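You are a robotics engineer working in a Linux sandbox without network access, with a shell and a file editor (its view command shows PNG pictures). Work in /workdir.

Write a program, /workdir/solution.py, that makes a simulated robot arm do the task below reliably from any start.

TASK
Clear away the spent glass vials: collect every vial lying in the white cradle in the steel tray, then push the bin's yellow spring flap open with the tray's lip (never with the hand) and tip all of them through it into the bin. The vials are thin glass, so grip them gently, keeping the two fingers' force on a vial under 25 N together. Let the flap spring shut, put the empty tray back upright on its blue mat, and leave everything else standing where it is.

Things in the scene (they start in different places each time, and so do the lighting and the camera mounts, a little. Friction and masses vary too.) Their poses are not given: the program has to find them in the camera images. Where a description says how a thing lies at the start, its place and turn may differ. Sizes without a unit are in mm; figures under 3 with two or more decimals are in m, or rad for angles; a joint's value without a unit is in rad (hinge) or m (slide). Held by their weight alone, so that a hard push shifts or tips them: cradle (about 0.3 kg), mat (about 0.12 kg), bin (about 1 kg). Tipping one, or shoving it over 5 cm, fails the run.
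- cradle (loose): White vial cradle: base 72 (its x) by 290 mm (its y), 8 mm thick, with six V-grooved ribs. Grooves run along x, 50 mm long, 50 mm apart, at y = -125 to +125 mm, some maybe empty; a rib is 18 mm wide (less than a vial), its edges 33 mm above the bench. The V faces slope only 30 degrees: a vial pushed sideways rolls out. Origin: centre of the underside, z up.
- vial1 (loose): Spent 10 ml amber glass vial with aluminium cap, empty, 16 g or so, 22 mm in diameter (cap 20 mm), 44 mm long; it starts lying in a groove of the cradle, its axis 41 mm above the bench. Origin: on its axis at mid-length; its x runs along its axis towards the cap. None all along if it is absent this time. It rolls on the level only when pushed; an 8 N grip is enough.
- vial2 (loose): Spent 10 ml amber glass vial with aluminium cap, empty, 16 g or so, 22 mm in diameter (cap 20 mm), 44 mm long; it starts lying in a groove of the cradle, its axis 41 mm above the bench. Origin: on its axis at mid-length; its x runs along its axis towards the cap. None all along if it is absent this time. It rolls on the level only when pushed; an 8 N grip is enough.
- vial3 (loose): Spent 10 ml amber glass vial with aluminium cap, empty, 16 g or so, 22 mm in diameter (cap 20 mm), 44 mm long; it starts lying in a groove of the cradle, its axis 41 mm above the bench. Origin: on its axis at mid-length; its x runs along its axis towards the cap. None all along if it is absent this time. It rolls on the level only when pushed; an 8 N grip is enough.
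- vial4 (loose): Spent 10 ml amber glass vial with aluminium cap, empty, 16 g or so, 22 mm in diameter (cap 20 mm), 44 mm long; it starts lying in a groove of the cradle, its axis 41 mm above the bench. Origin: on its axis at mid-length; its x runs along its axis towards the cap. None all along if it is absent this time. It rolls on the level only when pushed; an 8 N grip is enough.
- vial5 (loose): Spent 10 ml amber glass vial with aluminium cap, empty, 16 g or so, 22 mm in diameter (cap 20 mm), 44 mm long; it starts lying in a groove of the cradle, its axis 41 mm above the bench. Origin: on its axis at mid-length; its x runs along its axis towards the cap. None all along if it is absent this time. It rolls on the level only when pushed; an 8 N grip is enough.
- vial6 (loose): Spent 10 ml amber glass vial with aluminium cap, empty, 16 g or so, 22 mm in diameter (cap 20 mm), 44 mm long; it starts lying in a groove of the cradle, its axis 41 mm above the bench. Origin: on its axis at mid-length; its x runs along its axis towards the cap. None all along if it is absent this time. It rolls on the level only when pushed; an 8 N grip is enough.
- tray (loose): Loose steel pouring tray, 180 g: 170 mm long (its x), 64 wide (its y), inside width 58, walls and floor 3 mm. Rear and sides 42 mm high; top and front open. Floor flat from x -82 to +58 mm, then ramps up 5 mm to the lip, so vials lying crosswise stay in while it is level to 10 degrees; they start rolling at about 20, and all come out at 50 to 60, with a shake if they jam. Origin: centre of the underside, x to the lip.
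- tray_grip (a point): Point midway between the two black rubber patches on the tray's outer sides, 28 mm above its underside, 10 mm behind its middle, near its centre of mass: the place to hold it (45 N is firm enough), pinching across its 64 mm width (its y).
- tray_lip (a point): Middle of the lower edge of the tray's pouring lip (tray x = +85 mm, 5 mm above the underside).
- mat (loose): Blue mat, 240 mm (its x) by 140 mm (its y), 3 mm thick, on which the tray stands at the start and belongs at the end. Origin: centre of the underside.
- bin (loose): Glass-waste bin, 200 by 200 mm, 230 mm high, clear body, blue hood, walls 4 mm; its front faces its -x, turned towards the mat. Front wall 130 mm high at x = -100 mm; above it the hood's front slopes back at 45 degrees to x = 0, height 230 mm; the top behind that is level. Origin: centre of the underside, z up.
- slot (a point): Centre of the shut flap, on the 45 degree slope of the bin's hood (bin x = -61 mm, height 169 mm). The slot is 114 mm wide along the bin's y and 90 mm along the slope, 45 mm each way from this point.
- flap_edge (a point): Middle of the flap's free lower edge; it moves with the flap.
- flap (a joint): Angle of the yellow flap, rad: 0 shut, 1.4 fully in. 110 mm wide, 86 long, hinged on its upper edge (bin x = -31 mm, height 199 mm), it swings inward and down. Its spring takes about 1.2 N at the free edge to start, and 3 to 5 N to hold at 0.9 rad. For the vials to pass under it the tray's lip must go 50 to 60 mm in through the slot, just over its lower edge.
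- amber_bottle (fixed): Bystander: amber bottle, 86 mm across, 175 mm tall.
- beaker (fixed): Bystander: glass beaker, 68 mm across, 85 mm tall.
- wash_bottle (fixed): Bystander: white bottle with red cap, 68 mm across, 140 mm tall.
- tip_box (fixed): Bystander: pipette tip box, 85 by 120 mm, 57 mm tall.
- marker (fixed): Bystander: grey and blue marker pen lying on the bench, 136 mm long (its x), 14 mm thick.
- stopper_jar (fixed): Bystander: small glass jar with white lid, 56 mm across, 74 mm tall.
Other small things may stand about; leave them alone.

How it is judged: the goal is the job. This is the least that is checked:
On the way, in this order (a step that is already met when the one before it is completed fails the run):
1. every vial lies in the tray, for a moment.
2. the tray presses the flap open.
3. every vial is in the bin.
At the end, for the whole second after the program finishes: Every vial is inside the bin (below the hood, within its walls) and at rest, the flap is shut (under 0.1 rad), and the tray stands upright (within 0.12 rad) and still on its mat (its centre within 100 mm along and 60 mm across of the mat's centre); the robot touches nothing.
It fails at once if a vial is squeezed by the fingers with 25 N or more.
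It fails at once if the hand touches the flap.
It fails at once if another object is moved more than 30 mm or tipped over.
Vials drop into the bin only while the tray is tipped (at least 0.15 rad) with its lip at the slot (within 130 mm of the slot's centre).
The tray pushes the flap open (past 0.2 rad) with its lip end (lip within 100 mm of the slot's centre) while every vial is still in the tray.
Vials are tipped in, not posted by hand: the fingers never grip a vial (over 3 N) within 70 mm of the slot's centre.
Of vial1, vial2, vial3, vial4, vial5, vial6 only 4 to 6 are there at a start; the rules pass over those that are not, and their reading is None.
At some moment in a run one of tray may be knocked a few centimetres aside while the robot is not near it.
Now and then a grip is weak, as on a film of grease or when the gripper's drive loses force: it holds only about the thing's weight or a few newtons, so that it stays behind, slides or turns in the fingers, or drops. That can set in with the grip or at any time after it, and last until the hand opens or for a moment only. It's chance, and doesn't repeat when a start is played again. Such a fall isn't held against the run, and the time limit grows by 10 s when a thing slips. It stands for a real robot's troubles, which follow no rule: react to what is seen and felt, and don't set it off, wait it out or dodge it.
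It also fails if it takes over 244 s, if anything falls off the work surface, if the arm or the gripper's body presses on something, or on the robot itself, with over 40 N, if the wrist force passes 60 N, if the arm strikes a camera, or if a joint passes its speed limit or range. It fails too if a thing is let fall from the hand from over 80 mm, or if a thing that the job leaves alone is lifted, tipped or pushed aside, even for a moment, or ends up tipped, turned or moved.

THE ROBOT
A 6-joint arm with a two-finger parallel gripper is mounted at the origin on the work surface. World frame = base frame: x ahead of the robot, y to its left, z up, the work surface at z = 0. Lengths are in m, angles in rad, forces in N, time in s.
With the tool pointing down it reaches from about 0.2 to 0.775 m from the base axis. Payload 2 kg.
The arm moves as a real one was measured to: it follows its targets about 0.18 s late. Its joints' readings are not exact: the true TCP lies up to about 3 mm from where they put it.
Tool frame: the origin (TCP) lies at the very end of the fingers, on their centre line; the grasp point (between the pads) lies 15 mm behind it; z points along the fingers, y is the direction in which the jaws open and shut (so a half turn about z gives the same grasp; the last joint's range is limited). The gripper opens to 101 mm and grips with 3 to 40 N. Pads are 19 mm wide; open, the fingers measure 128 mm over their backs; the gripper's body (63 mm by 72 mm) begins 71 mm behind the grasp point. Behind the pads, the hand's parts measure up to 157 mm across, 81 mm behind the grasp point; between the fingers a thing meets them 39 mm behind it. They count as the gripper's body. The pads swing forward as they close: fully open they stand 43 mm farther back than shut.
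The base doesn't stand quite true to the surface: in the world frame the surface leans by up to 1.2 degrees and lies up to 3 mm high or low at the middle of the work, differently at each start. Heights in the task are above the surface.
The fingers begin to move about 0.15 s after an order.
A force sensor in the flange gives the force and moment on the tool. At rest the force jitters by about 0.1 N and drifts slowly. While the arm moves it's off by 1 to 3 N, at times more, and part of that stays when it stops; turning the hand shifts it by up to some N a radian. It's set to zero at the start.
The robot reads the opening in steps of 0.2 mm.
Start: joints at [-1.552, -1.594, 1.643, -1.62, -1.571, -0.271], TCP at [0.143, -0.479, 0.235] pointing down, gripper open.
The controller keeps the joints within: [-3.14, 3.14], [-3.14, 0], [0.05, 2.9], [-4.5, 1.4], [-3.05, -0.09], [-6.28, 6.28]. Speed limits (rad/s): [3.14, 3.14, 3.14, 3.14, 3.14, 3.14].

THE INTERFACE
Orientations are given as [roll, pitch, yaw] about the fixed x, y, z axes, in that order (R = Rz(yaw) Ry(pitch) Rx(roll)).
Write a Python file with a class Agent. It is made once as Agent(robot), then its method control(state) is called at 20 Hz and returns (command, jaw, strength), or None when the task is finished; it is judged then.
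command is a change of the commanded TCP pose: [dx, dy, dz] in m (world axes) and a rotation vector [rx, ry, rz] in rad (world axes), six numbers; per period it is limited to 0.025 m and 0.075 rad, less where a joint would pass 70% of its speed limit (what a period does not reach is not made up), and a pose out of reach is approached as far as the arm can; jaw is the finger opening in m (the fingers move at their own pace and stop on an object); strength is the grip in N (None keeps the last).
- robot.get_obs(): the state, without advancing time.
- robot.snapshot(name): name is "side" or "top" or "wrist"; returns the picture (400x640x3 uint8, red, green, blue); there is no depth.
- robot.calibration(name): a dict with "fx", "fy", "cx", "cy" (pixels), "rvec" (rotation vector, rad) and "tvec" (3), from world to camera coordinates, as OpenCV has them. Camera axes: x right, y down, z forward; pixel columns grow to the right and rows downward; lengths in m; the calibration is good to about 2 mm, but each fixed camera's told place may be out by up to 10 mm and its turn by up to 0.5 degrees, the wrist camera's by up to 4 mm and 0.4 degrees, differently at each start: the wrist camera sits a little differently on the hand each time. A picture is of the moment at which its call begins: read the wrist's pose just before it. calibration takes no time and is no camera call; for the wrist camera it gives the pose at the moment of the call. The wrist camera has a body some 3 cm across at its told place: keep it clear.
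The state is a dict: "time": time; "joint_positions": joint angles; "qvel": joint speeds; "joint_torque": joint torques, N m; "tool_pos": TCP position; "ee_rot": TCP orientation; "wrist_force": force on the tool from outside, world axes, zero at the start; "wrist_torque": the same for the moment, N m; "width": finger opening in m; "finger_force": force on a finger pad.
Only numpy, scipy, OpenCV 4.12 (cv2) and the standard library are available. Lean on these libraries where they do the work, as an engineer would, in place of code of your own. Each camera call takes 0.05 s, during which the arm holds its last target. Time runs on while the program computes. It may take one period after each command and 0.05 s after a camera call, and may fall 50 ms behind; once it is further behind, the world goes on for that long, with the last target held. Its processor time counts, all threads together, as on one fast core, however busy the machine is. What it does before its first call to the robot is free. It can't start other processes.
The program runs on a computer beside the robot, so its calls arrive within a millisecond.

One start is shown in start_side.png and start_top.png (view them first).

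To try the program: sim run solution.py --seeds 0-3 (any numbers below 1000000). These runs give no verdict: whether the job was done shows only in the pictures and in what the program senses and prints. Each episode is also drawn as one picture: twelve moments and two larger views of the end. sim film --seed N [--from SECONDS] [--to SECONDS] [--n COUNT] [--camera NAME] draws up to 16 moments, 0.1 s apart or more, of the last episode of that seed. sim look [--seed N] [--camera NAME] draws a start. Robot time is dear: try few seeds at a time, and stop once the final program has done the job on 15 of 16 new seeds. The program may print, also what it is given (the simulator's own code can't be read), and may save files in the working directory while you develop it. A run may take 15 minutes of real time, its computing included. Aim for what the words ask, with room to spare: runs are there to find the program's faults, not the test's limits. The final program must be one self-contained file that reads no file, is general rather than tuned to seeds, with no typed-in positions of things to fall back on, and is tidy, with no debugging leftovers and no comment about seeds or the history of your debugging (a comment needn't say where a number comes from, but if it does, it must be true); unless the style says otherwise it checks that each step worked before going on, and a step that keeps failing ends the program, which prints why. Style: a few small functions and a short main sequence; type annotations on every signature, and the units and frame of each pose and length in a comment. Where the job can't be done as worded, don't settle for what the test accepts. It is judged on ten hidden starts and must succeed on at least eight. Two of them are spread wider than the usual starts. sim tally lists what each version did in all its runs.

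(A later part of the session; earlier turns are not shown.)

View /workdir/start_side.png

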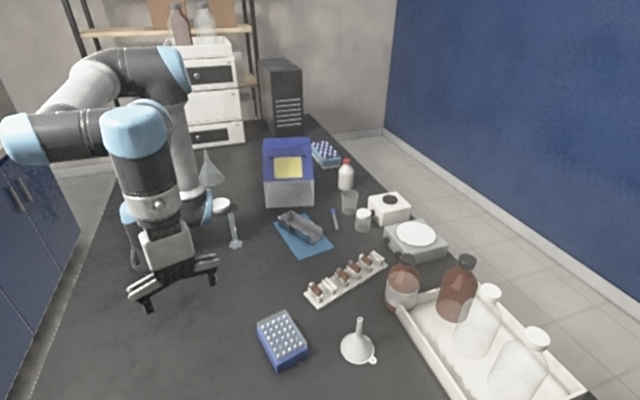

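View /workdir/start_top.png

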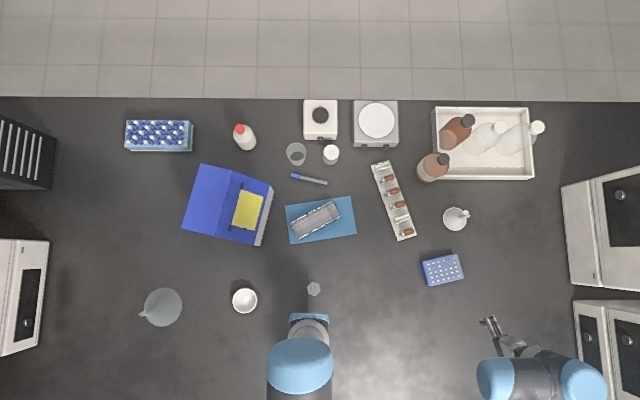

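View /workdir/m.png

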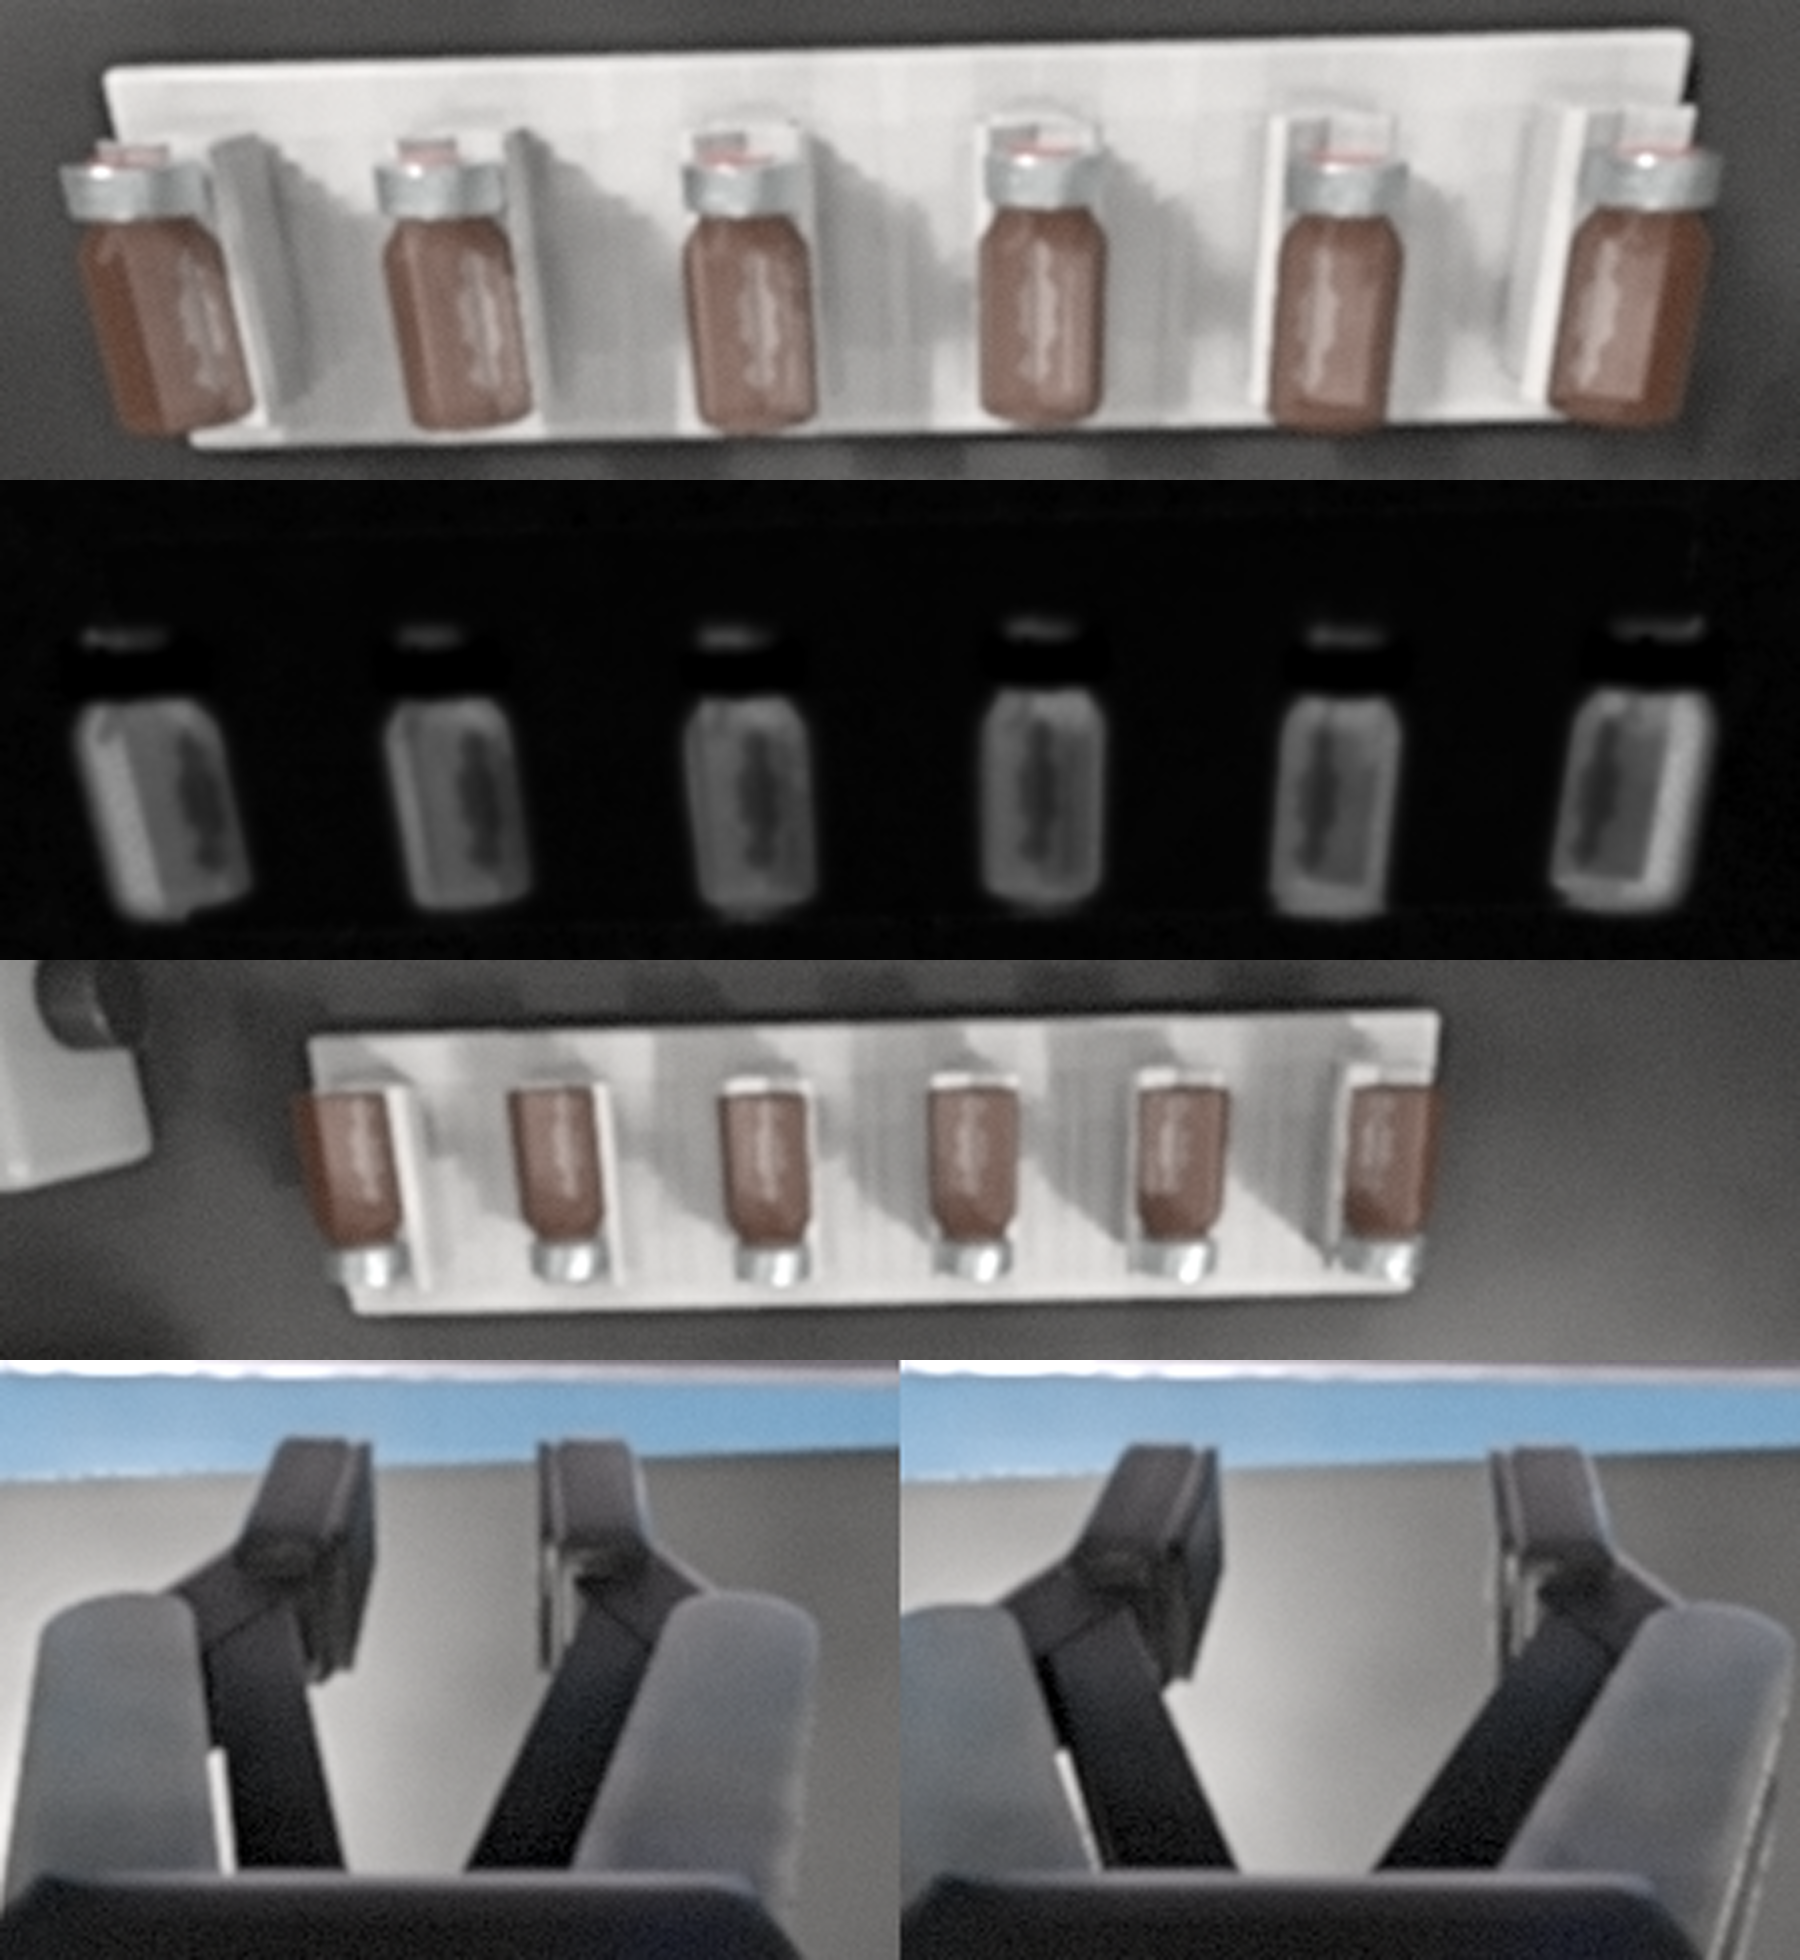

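```bash
cd /workdir; cat > part1.py <<'E'
"""Collect the spent vials in the tray and tip them through the flap of the glass bin.

Units are m, rad, N and s. A pose is a 4x4 matrix that takes a thing's own frame (as the task
describes it) to the world frame, unless a comment names another. The hand frame is the tool frame
turned half round its x: origin at the TCP, z back along the fingers, x towards the wrist camera.
"""
from dataclasses import dataclass
from itertools import product
from typing import Any, Callable, Generator, Iterable, Sequence

import cv2
import numpy as np
from scipy.optimize import least_squares
from scipy.spatial.transform import Rotation

Array = np.ndarray
Steps = Generator[Array, None, Any]  # yields one command per control period

# Sizes of the things, m, each in its own frame.
VIAL_RADIUS, VIAL_LENGTH = 0.011, 0.044
AMBER_AREA, AMBER_OFFSET = 7.4e-4, 0.004  # the glass from above, m^2; its middle to the vial's
GROOVES, GROOVE_Z = np.linspace(-0.125, 0.125, 6), 0.041  # y and z of a cradled vial's axis
MAT_TOP = 0.003
TRAY_REAR, TRAY_RAMP, TRAY_LIP = -0.082, 0.058, 0.085  # x of the floor's ends and of the lip
TRAY_FLOOR, TRAY_RIM = 0.003, 0.042  # z
TRAY_WIDTH, TRAY_GRIP = 0.064, (-0.010, 0.0, 0.028)
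BIN_FRONT, SLOT, SILL = -0.100, (-0.061, 0.0, 0.169), (-0.0928, 0.0, 0.1372)  # sill: slot's lower edge

# The hand, m.
FINGER, PAD_BACK = 0.0135, 0.015  # a finger's thickness; fingertip to the middle of its pad
CLEAR_ROWS = 190  # the wrist picture's rows above this one are free of the hand


class Failure(Exception):
    """The job cannot go on."""


class Slip(Exception):
    """The held thing has moved in the fingers or left them."""


# ---------------------------------------------------------------- geometry

def pose(x: float = 0, y: float = 0, z: float = 0, yaw: float = 0, pitch: float = 0, roll: float = 0) -> Array:
    """Pose from a position (m) and angles (rad); a positive pitch dips the x axis."""
    matrix = np.eye(4)
    matrix[:3, :3] = Rotation.from_euler("ZYX", [yaw, pitch, roll]).as_matrix()
    matrix[:3, 3] = x, y, z
    return matrix


def coords(matrix: Array) -> Array:
    """x, y, z (m), yaw, pitch, roll (rad) of a pose."""
    return np.r_[matrix[:3, 3], Rotation.from_matrix(matrix[:3, :3]).as_euler("ZYX")]


def carry(matrix: Array, points: Any) -> Array:
    """Points (..., 3), m, from a pose's own frame to its parent frame."""
    return np.asarray(points) @ matrix[:3, :3].T + matrix[:3, 3]


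def local(matrix: Array, points: Any) -> Array:
    """Points (..., 3), m, from a pose's parent frame to its own frame."""
    return carry(np.linalg.inv(matrix), points)


def facing(matrix: Array, yaw: float) -> Array:
    """The pose, or the pose turned half round its z, whichever heads nearer to a world yaw."""
    return matrix if np.cos(coords(matrix)[3] - yaw) >= 0 else matrix @ pose(yaw=np.pi)


def swing(opening: float) -> float:
    """How far (m) the fingertips stand behind the TCP at an opening (m): 55 mm links, 43 mm when open."""
    return 0.055 * (0.998 - np.sqrt(1 - (0.058 + opening / 0.11) ** 2))


# ---------------------------------------------------------------- vision

@dataclass
class View:
    """A picture, its camera matrix (pixels), the hand's pose then and the camera's pose on the hand."""
    image: Array
    matrix: Array
    hand: Array
    mount: Array

    def project(self, points: Array) -> Array:
        """World points (..., 3), m, to pixels (..., 2)."""
        rays = local(self.hand @ self.mount, points) @ self.matrix.T
        return rays[..., :2] / rays[..., 2:]

    def plan(self, frame: Array, half: Sequence[float], step: float) -> Array:
        """The picture laid onto a frame's xy plane, +-half (m) in x (columns) and y (rows), step m a pixel."""
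        grid = np.array([[step, 0, -half[0]], [0, step, -half[1]], [0, 0, 0], [0, 0, 1]])
        warp = self.matrix @ (np.linalg.inv(self.hand @ self.mount) @ frame @ grid)[:3]
        size = [round(2 * h / step) + 1 for h in half]
        return cv2.warpPerspective(self.image, warp, size, flags=cv2.INTER_LINEAR | cv2.WARP_INVERSE_MAP)


class Outline:
    """Points along a thing's straight edges (m, own frame), and the mix of red, green and blue in which
    it outshines its surroundings. An edge is (start, end, direction towards the bright side)."""

    def __init__(self, edges: Iterable[tuple], colour: Sequence[float], spacing: float = 0.006) -> None:
        rows = []
        for start, end, inward in edges:
            run = np.subtract(end, start)
            count = max(2, round(np.linalg.norm(run) / spacing))
            rows += [(start + run * (i + 0.5) / count, run / np.linalg.norm(run), inward) for i in range(count)]
        self.points, self.along, self.inward = np.array(rows, float).transpose(1, 0, 2)
        self.colour = np.float32(colour)

    def normals(self, view: View, at: Array) -> tuple[Array, Array]:
        """Pixels of the points with the thing at a pose, and unit normals there towards the bright side."""
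        pixels, ahead, inside = (view.project(carry(at, self.points + 0.001 * d)) for d in (0, self.along, self.inward))
        normals = (ahead - pixels)[:, ::-1] * (1, -1)
        normals *= np.sign(np.sum(normals * (inside - pixels), 1))[:, None]
        return pixels, normals / (np.linalg.norm(normals, axis=1)[:, None] + 1e-9)


def rectangle(frame: Array, half_x: float, half_y: float) -> list[tuple]:
    """The four edges of a rectangle about the origin of a frame's xy plane (m)."""
    corners = carry(frame, np.array([(1, 1, 0), (-1, 1, 0), (-1, -1, 0), (1, -1, 0)]) * (half_x, half_y, 0))
    return [(a, b, c - b) for a, b, c in zip(corners, np.roll(corners, -1, 0), np.roll(corners, -2, 0))]


def tray_edges() -> list[tuple]:
    """The tray's silhouette from above: outer rim, lip, and the side walls' ends that stand over the lip."""
    edges = [((-0.085, -0.032, TRAY_RIM), (-0.085, 0.032, TRAY_RIM), (1, 0, 0)),
             ((TRAY_LIP, -0.029, 0.008), (TRAY_LIP, 0.029, 0.008), (-1, 0, 0))]
    for side in (-1, 1):
        edges += [((-0.085, side * 0.032, TRAY_RIM), (TRAY_LIP, side * 0.032, TRAY_RIM), (0, -side, 0)),
                  ((TRAY_LIP, side * 0.029, 0.012), (TRAY_LIP, side * 0.029, TRAY_RIM), (-1, side, 0))]
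    return edges


FLAP_FACE = pose(-0.0614, 0, 0.1686, pitch=-np.pi / 4)  # middle of the shut flap, bin frame
CRADLE = Outline(rectangle(pose(z=0.008), 0.036, 0.145), (0.3, 0.4, 0.3))
MAT = Outline(rectangle(pose(z=MAT_TOP), 0.120, 0.070), (-1.5, 0, 1.5))
FLAP = Outline(rectangle(FLAP_FACE, 0.043, 0.055), (0.5, 0.2, -0.7))
TRAY = Outline(tray_edges(), (1.4, 0, -0.4))


def sample(image: Array, pixels: Array) -> Array:
    """Values of an image at pixels (rows, columns, 2); zero outside it."""
    return cv2.remap(image, pixels.astype(np.float32), None, cv2.INTER_LINEAR)


def find_rectangle(view: View, is_thing: Callable[[Array], Array], size: Sequence[float], z: float, name: str) -> Array:
    """Rough pose (up to a half turn) of a level rectangle (size, height z: m) within the arm's reach;
    is_thing tells its colour from an HSV picture."""
    step, half, frame = 0.005, (0.4, 0.8), pose(0.4, 0, z)
    mask = is_thing(cv2.cvtColor(view.plan(frame, half, step), cv2.COLOR_RGB2HSV)).astype(np.float32)
    rows, columns = np.indices(mask.shape) * step
    reach = np.hypot(columns, rows - half[1])
    radius = round(np.hypot(*size) / 2 / step) + 4
    y, x = np.mgrid[-radius:radius + 1, -radius:radius + 1] * step
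    found = []
    for yaw in np.arange(0, np.pi, np.pi / 36):
        outside = np.maximum(abs(x * np.cos(yaw) + y * np.sin(yaw)) - size[0] / 2,
                             abs(y * np.cos(yaw) - x * np.sin(yaw)) - size[1] / 2)
        inner, outer = (outside <= 0) & (outside > -0.03), (outside > 0) & (outside < 0.015)
        score = cv2.filter2D(mask, -1, np.float32(inner / inner.sum() - outer / outer.sum()))
        _, best, _, (column, row) = cv2.minMaxLoc(score, np.uint8((reach > 0.25) & (reach < 0.8)))
        found.append((best, column * step, row * step - half[1], yaw))
    best, x, y, yaw = max(found)
    if best < 0.3:
        raise Failure(f"the top camera does not show the {name}")
    return pose(x, y, 0, yaw)


def best_pose(view: View, outline: Outline, turns: Iterable[Array], shifts: Array) -> Array:
    """Of the poses in turns, each moved by each of shifts (n, 3; m, world), the one that best fits the picture."""
    shade = cv2.GaussianBlur(view.image[:CLEAR_ROWS] @ outline.colour, (0, 0), 2.5)
    slope = np.dstack(np.gradient(shade)[::-1])
    found = []
    for at in turns:
        pixels = view.project(carry(at, outline.points) + shifts[:, None])
        rise = np.einsum("spk,pk->sp", sample(slope, pixels), outline.normals(view, at)[1].astype(np.float32))
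        score = np.tanh(rise / 6).mean(1)
        found.append((score.max(), pose(*shifts[score.argmax()]) @ at))
    return max(found, key=lambda pair: pair[0])[1]


def search(view: View, outline: Outline, guess: Array, reach: float, turn: float) -> Array:
    """Rough pose of a standing thing within reach (m) and turn (rad) of a guess."""
    steps = np.arange(-reach, reach + 1e-6, 0.005)
    turns = [guess @ pose(yaw=yaw) for yaw in np.arange(-turn, turn + 1e-6, 0.05)]
    return best_pose(view, outline, turns, np.array(list(product(steps, steps, [0]))))


def match(view: View, outline: Outline, at: Array, reach: float) -> tuple[Array, Array, Array]:
    """For each outline point the picture's steepest edge within reach (pixels), its normal, and if it is clear."""
    pixels, normals = outline.normals(view, at)
    offsets = np.arange(-reach - 1, reach + 1.01, 0.25)
    shade = cv2.GaussianBlur(view.image @ outline.colour, (0, 0), 0.8)
    profile = sample(shade, pixels[:, None] + offsets[:, None] * normals[:, None])
    rise = profile[:, 8:] - profile[:, :-8]
    peak = np.maximum(rise - 0.7 * rise.max(1, keepdims=True), 0) + 1e-9
    edges = pixels + (peak @ offsets[4:-4] / peak.sum(1))[:, None] * normals
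    in_view = np.all((pixels > reach + 2) & (pixels < (view.image.shape[1] - reach - 2, CLEAR_ROWS)), 1)
    return edges, normals, in_view & (rise.max(1) > 10)


def fit(sightings: Callable[[Array], list[tuple[View, Outline, Array]]], spread: Sequence[float]) -> tuple[Array, float]:
    """Adjust parameters (zero at first, expected within spread) until the outlines that sightings places with
    them lie on the pictures' edges. Also returns the share of outline points that then do."""
    def misses(values: Array) -> Array:
        return np.concatenate([np.sum((view.project(carry(at, outline.points)) - edges) * normals, 1)[clear]
                               for (view, outline, at), (edges, normals, clear) in zip(sightings(values), matches)])

    values = np.zeros(len(spread))
    for reach in (7, 4, 2):
        matches = [match(*sighting, reach) for sighting in sightings(values)]
        values = least_squares(lambda v: np.r_[misses(v), v / spread], values, loss="soft_l1",
                               x_scale=spread, max_nfev=8, ftol=1e-3).x
    return values, np.sum(abs(misses(values)) < 1.5) / sum(len(clear) for _, _, clear in matches)


def amber(view: View, frame: Array, half: Sequence[float]) -> Array:
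    """Mask of amber glass on a frame's xy plane, +-half (m), at 1 mm a pixel."""
    red, green, blue = cv2.split(cv2.GaussianBlur(view.image[:CLEAR_ROWS].astype(np.float32), (0, 0), 0.7))
    redness = (red - green) / (red + green + 10)
    glass = (redness - np.median(redness[::4, ::4]) > 0.055) & (green - blue < 1.5 * (red - green))
    mask = View(np.uint8(glass) * 255, view.matrix, view.hand, view.mount).plan(frame, half, 0.001)
    mask = cv2.morphologyEx(np.uint8(mask > 127), cv2.MORPH_CLOSE, np.ones((3, 3)))
    contours, _ = cv2.findContours(mask, cv2.RETR_EXTERNAL, cv2.CHAIN_APPROX_SIMPLE)
    cv2.drawContours(mask, contours, -1, 1, cv2.FILLED)
    return cv2.morphologyEx(mask, cv2.MORPH_OPEN, cv2.getStructuringElement(cv2.MORPH_ELLIPSE, (7, 7)))


def find_vials(view: View, frame: Array, half: Sequence[float]) -> list[Array]:
    """Poses of the single vials in view, taking their axes to lie in a frame's xy plane, within +-half (m)."""
    count, labels, stats, _ = cv2.connectedComponentsWithStats(amber(view, frame, half))
    vials = []
    for label in range(1, count):
        if not 0.45 < stats[label, cv2.CC_STAT_AREA] * 1e-6 / AMBER_AREA < 1.7:
            continue
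        spots = np.argwhere(labels == label)[:, ::-1] * 0.001 - half
        middle = spots.mean(0)
        axis = np.linalg.eigh(np.cov(spots.T))[1][:, 1]
        if np.mean(((spots - middle) @ axis) ** 3) < 0:  # the glass tapers towards the cap
            axis = -axis
        vials.append(frame @ pose(*middle + AMBER_OFFSET * axis, 0, np.arctan2(axis[1], axis[0])))
    return vials
E
cat > t1.py <<'E'
from part1 import *
import pickle,time
np.set_printoptions(precision=4,suppress=True,linewidth=170)
L=pickle.load(open('d/p1_12175.pk','rb'))
def mk(k,im=None):
    i,c,p,R,w=L[k]; H=np.eye(4);H[:3,:3]=R@np.diag([1,-1,-1]);H[:3,3]=p
    C=np.eye(4);C[:3,:3]=cv2.Rodrigues(np.array(c['rvec']))[0];C[:3,3]=c['tvec']
    return View(i if im is None else im,np.array([[c['fx'],0,c['cx']],[0,c['fy'],c['cy']],[0,0,1]]),H,np.linalg.inv(C@H))
def coarse(top):
    return (find_rectangle(top,lambda h:(h[...,2]>140)&(h[...,1]<50)|(h[...,0]<20)&(h[...,1]>50),(.076,.29),.015,'cradle'),
      find_rectangle(top,lambda h:cv2.inRange(h,(94,55,60),(108,255,255))>0,(.24,.14),.003,'mat'),
      find_rectangle(top,lambda h:cv2.inRange(h,(14,70,100),(40,255,255))>0,(.07,.11),.169,'flap'))
t=time.time(); cr,mat,fl=coarse(mk('top')); print(time.time()-t)
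bn=fl@pose(.061)
V={k:mk(k) for k in ('cr0','cr1','cr2','m0','m1','m2','f0')}
t=time.time()
cr=search(V['cr0'],CRADLE,cr,.03,.1); mat=search(V['m0'],MAT,mat,.03,.1); bn=search(V['f0'],FLAP,bn,.03,.25); print(time.time()-t)
m0=V['m0'].mount
def build(v):
    mount=m0@pose(*v[:6]); surf=pose(.5,0,v[6],0,v[7],v[8])@pose(-.5)
    return mount,[surf@o@pose(a,b,0,c) for o,(a,b,c) in zip((cr,mat,bn),v[9:].reshape(3,3))]
for use in (['cr0','cr1','m0','f0'],['cr0','cr2','m1','f0'],['cr0','cr1','cr2','m0','m1','m2','f0']):
  def sight(v):
    mount,o=build(v)
    return [(View(V[k].image,V[k].matrix,V[k].hand,mount),{'c':CRADLE,'m':MAT,'f':FLAP}[k[0]],o['cmf'.index(k[0])]) for k in use]
  t=time.time(); v,q=fit(sight,[.003]*3+[.005]*3+[.005,.02,.02]+[.02,.02,.1]*3); print(time.time()-t,q,v[:9])
  mount,o=build(v); print(mount[:3,3],[coords(x) for x in o], carry(o[1],local(o[1],[.446,.2306,0])*[1,1,0]+[0,0,.003]))
ims=[]
for vw,ol,at in sight(v):
    e,n,c=match(vw,ol,at,2); r=np.sum((vw.project(carry(at,ol.points))-e)*n,1)[c]; print(c.mean(),r.mean(),r.std())
    im=cv2.resize(vw.image[:220],None,fx=1.5,fy=1.5)
    def dr(P,col):
        for p in vw.project(P): cv2.circle(im,tuple(np.int32((p*1.5+.25)*16)),14,col,-1,cv2.LINE_AA,4)
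    dr(carry(at,ol.points),(255,0,0))
    if ol is FLAP: dr(carry(at,Outline(rectangle(pose(-.05,0,.18,pitch=-np.pi/4),.0707,.1),(1,1,1)).points),(0,255,0))
    if ol is CRADLE: print(np.array([coords(np.linalg.inv(at)@x)[[0,1,3]] for x in find_vials(vw,at@pose(z=.041),(.05,.16))]).T)
    if ol is MAT:
        for fl in (np.pi,0):
            t=time.time();g=search(vw,TRAY,at@pose(z=.003,yaw=fl),.07,.6); t1=time.time()
            u,q=fit(lambda u:[(vw,TRAY,g@pose(u[0],u[1],0,u[2]))],[.02,.02,.1]); T=g@pose(u[0],u[1],0,u[2]); print('tray',q,coords(T),t1-t,time.time()-t1)
            if fl: dr(carry(T,TRAY.points),(0,255,0))
    ims.append(im[...,::-1])
ims.append(ims[0]*0)
cv2.imwrite('m.png',np.vstack([np.hstack(ims[i:i+2]) for i in (0,2,4,6)]))
for i in list(range(1,10))+list(range(11,35)):
    print(i,[coords(x)[[0,1,3]].round(2) for x in coarse(mk('top',cv2.imread(f'pics/look_{i}.png')[...,::-1].copy()))])
E
OMP_NUM_THREADS=1 python3 t1.py
```

View /workdir/m.png

```text
1.161484718322754
0.0350947380065918
0.11574077606201172 0.9976744186046511 [-0.0003  0.0107  0.0014 -0.0007 -0.0021  0.02    0.0003 -0.0151  0.0236]
[ 0.0732 -0.0107  0.1757] [array([ 0.5771, -0.1366, -0.0018,  1.5412, -0.024 , -0.0144]), array([ 0.4733,  0.1205,  0.0027,  1.3947, -0.0259, -0.0108]), array([ 0.5852,  0.3621,  0.0101,  1.2136, -0.0274, -0.0059])] [0.4459 0.2304 0.0079]
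0.11735200881958008 0.8627906976744186 [-0.0011  0.0087  0.0012  0.0001 -0.0006  0.018   0.     -0.0117  0.0149]
[ 0.0751 -0.0098  0.175 ] [array([ 0.5773, -0.138 , -0.0011,  1.5409, -0.0152, -0.0113]), array([ 0.4732,  0.1207,  0.0015,  1.3951, -0.0167, -0.0089]), array([ 0.5847,  0.3617,  0.0064,  1.214 , -0.0181, -0.0058])] [0.4459 0.2305 0.0058]
0.13597655296325684 0.8329177057356608 [-0.0031  0.0022  0.0006 -0.0009  0.0041 -0.0018 -0.0004 -0.0014  0.0113]
[ 0.0814 -0.0078  0.1733] [array([ 0.578 , -0.1369, -0.0018,  1.5429, -0.0114, -0.0011]), array([ 0.4741,  0.1214,  0.0009,  1.3968, -0.0114,  0.0005]), array([ 0.5823,  0.3615,  0.0038,  1.2169, -0.0111,  0.0026])] [0.446  0.2305 0.0051]
0.9916666666666667 0.10283973965504675 0.47517375069610984
[[-0.0091 -0.0025 -0.0039 -0.0052 -0.0054 -0.0063]
 [-0.1288 -0.0751 -0.0281  0.0268  0.0776  0.1268]
 [-2.8927  0.0389 -2.7601  2.8312  2.8692  2.9654]]
1.0 0.1310695782449824 0.5812138360697009
[[-0.0135 -0.0135 -0.002  -0.0097 -0.0094 -0.0089]
 [-0.1262 -0.075  -0.025   0.0269  0.0773  0.1285]
 [-3.0822 -3.1246 -0.0036  3.0706  3.0905  3.0006]]
0.9333333333333333 0.06669473478431272 0.6368584556920626
[[-0.0141 -0.0141 -0.0112 -0.011  -0.009  -0.0092]
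 [-0.1256 -0.0746 -0.0247  0.0254  0.0782  0.1285]
 [-3.0836 -3.1159 -3.1394  3.1304  3.0041  3.015 ]]
1.0 0.002890765201117172 0.25411794467947446
tray 0.9195402298850575 [ 0.4675  0.1138  0.0039 -1.8079  0.0114 -0.0013] 0.13257169723510742 0.011651992797851562
tray 0.8390804597701149 [ 0.4696  0.1222  0.0039  1.3391 -0.0114  0.0012] 0.10994768142700195 0.011155128479003906
0.6428571428571429 -0.136143551307911 0.45078020061027774
tray 0.896551724137931 [ 0.4683  0.1132  0.0039 -1.806   0.0114 -0.0012] 0.1182565689086914 0.011674880981445312
tray 0.6436781609195402 [ 0.4646  0.0974  0.004   1.34   -0.0114  0.0012] 0.12363839149475098 0.011843204498291016
0.3968253968253968 0.04849064682915623 0.2201357339938183
tray 0.5632183908045977 [ 0.4746  0.1419  0.0039 -1.8074  0.0114 -0.0012] 0.13404393196105957 0.012101411819458008
tray 0.6551724137931034 [ 0.4659  0.1062  0.0039  1.3327 -0.0114  0.0013] 0.12367868423461914 0.011466741561889648
1.0 0.9219811482810858 0.2871659681073814
1 [array([ 0.52, -0.17,  1.4 ]), array([0.57, 0.13, 1.57]), array([0.45, 0.38, 1.4 ])]
2 [array([ 0.54, -0.28,  1.92]), array([ 0.5 , -0.05,  1.57]), array([0.47, 0.36, 1.4 ])]
3 [array([ 0.44, -0.34,  1.4 ]), array([0.46, 0.  , 1.57]), array([0.54, 0.29, 1.4 ])]
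4 [array([ 0.46, -0.36,  1.13]), array([ 0.55, -0.12,  1.4 ]), array([0.55, 0.29, 1.31])]
5 [array([ 0.48, -0.25,  1.13]), array([0.48, 0.02, 1.57]), array([0.52, 0.26, 1.22])]
6 [array([ 0.58, -0.14,  1.57]), array([0.48, 0.12, 1.4 ]), array([0.57, 0.3 , 1.22])]
7 [array([ 0.57, -0.16,  2.01]), array([0.43, 0.04, 1.57]), array([0.6 , 0.19, 1.13])]
8 [array([ 0.41, -0.32,  1.57]), array([ 0.53, -0.02,  1.57]), array([0.55, 0.19, 1.31])]
9 [array([ 0.44, -0.24,  1.75]), array([0.43, 0.06, 1.57]), array([0.55, 0.26, 1.22])]
11 [array([ 0.54, -0.28,  1.83]), array([0.5 , 0.08, 1.31]), array([0.49, 0.35, 1.13])]
12 [array([ 0.48, -0.31,  1.22]), array([ 0.53, -0.09,  1.4 ]), array([0.52, 0.19, 1.22])]
13 [array([ 0.44, -0.31,  1.57]), array([ 0.52, -0.06,  1.4 ]), array([0.61, 0.23, 1.31])]
14 [array([ 0.56, -0.17,  1.48]), array([0.44, 0.12, 1.66]), array([0.49, 0.42, 1.4 ])]
15 [array([ 0.5 , -0.11,  1.92]), array([0.44, 0.09, 1.31]), array([0.56, 0.29, 1.31])]
16 [array([ 0.48, -0.24,  1.57]), array([0.49, 0.03, 1.75]), array([0.56, 0.27, 1.13])]
17 [array([ 0.52, -0.2 ,  1.13]), array([0.5 , 0.05, 1.4 ]), array([0.59, 0.26, 1.22])]
18 [array([ 0.5 , -0.18,  1.75]), array([0.45, 0.08, 1.75]), array([0.48, 0.29, 1.4 ])]
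19 [array([ 0.47, -0.3 ,  0.96]), array([0.48, 0.01, 1.57]), array([0.52, 0.39, 1.48])]
20 [array([ 0.52, -0.29,  0.87]), array([0.58, 0.04, 1.57]), array([0.51, 0.38, 1.31])]
21 [array([ 0.5 , -0.16,  1.05]), array([0.49, 0.12, 1.57]), array([0.45, 0.36, 1.4 ])]
22 [array([ 0.58, -0.28,  1.75]), array([0.46, 0.07, 1.57]), array([0.52, 0.27, 1.48])]
23 [array([ 0.53, -0.12,  1.83]), array([0.4 , 0.14, 1.48]), array([0.45, 0.38, 1.4 ])]
24 [array([ 0.46, -0.32,  1.75]), array([0.5 , 0.08, 1.66]), array([0.48, 0.33, 1.4 ])]
25 [array([ 0.58, -0.12,  1.48]), array([0.42, 0.16, 1.57]), array([0.62, 0.3 , 1.57])]
26 [array([ 0.51, -0.21,  1.48]), array([0.42, 0.03, 1.57]), array([0.5 , 0.22, 1.48])]
27 [array([ 0.54, -0.26,  1.31]), array([0.43, 0.1 , 1.4 ]), array([0.42, 0.4 , 1.4 ])]
28 [array([ 0.55, -0.22,  1.4 ]), array([0.51, 0.  , 1.66]), array([0.5 , 0.22, 1.4 ])]
29 [array([ 0.53, -0.2 ,  1.83]), array([0.44, 0.1 , 1.4 ]), array([0.44, 0.43, 1.4 ])]
30 [array([ 0.4 , -0.34,  1.13]), array([ 0.43, -0.03,  1.75]), array([0.47, 0.29, 1.13])]
31 [array([ 0.5 , -0.21,  1.4 ]), array([0.42, 0.09, 1.83]), array([0.49, 0.34, 1.57])]
32 [array([ 0.46, -0.31,  1.4 ]), array([0.5 , 0.03, 1.4 ]), array([0.46, 0.3 , 1.31])]
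33 [array([ 0.44, -0.34,  1.4 ]), array([0.42, 0.1 , 1.57]), array([0.46, 0.34, 1.13])]
34 [array([ 0.53, -0.22,  1.83]), array([0.44, 0.01, 1.57]), array([0.57, 0.36, 1.13])]
```

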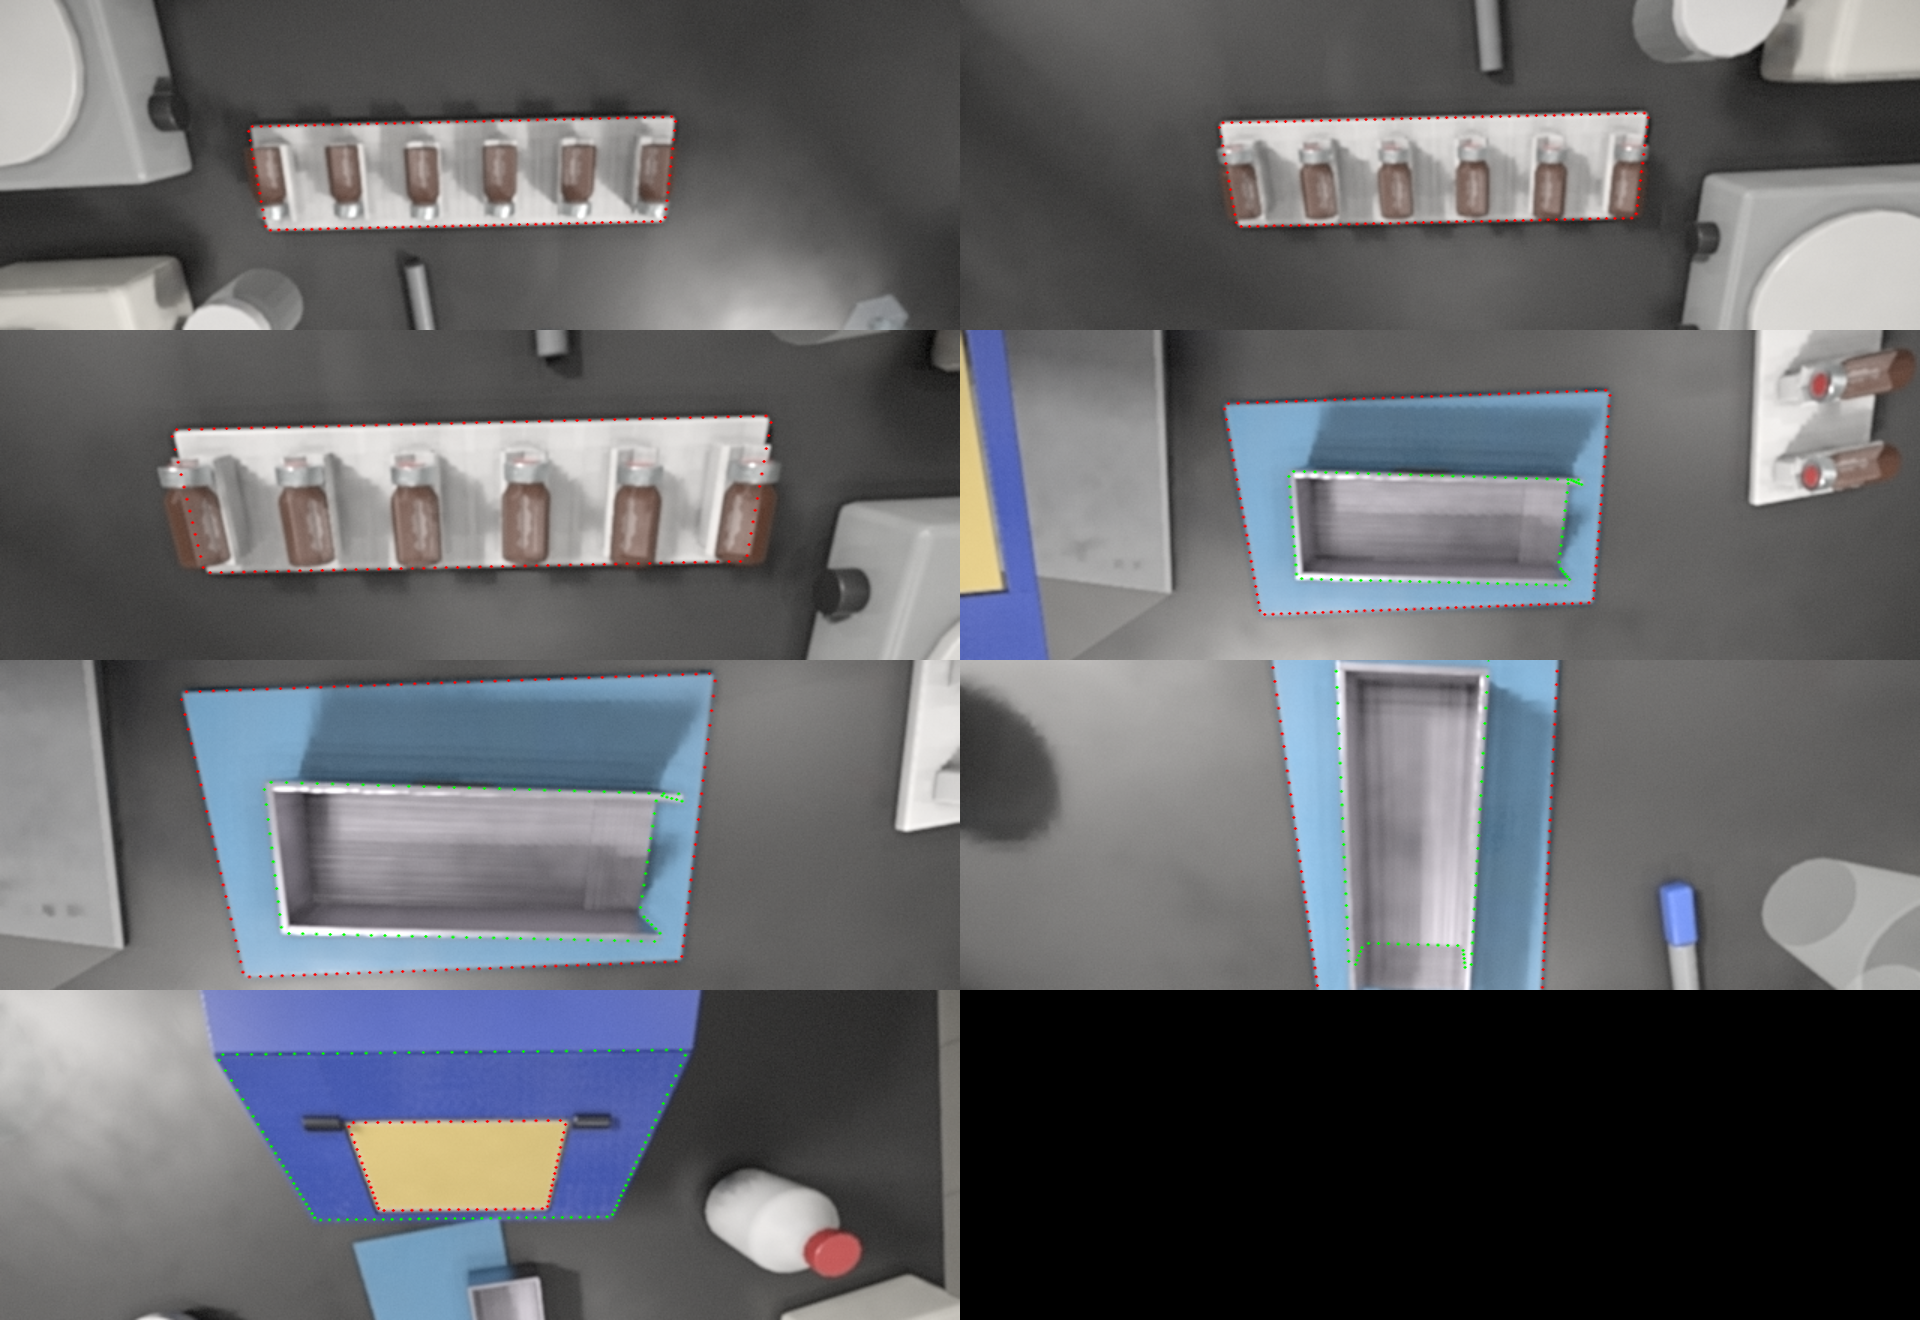

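```bash
cd /workdir; sed -n '1,/^m0=V/p' t1.py > t2.py; cat >> t2.py <<'E'
ims=[]
for k in ('cr0','cr1','cr2'):
    vw=V[k]; g=search(vw,CRADLE,cr,.03,.1); u,q=fit(lambda u:[(vw,CRADLE,g@pose(u[0],u[1],0,u[2]))],[.02,.02,.1]); at=g@pose(u[0],u[1],0,u[2])
    fr=at@pose(z=.041,yaw=np.pi/2)
    p=vw.plan(fr,(.16,.04),.001); m=amber(vw,fr,(.16,.04))
    ims.append(np.hstack([p[...,::-1],np.dstack([m*255]*3)]))
cv2.imwrite('m.png',cv2.resize(np.vstack(ims),None,fx=3,fy=3))
E
python3 t2.py
```

View /workdir/m.png

```text
1.8188014030456543
0.04586505889892578
```

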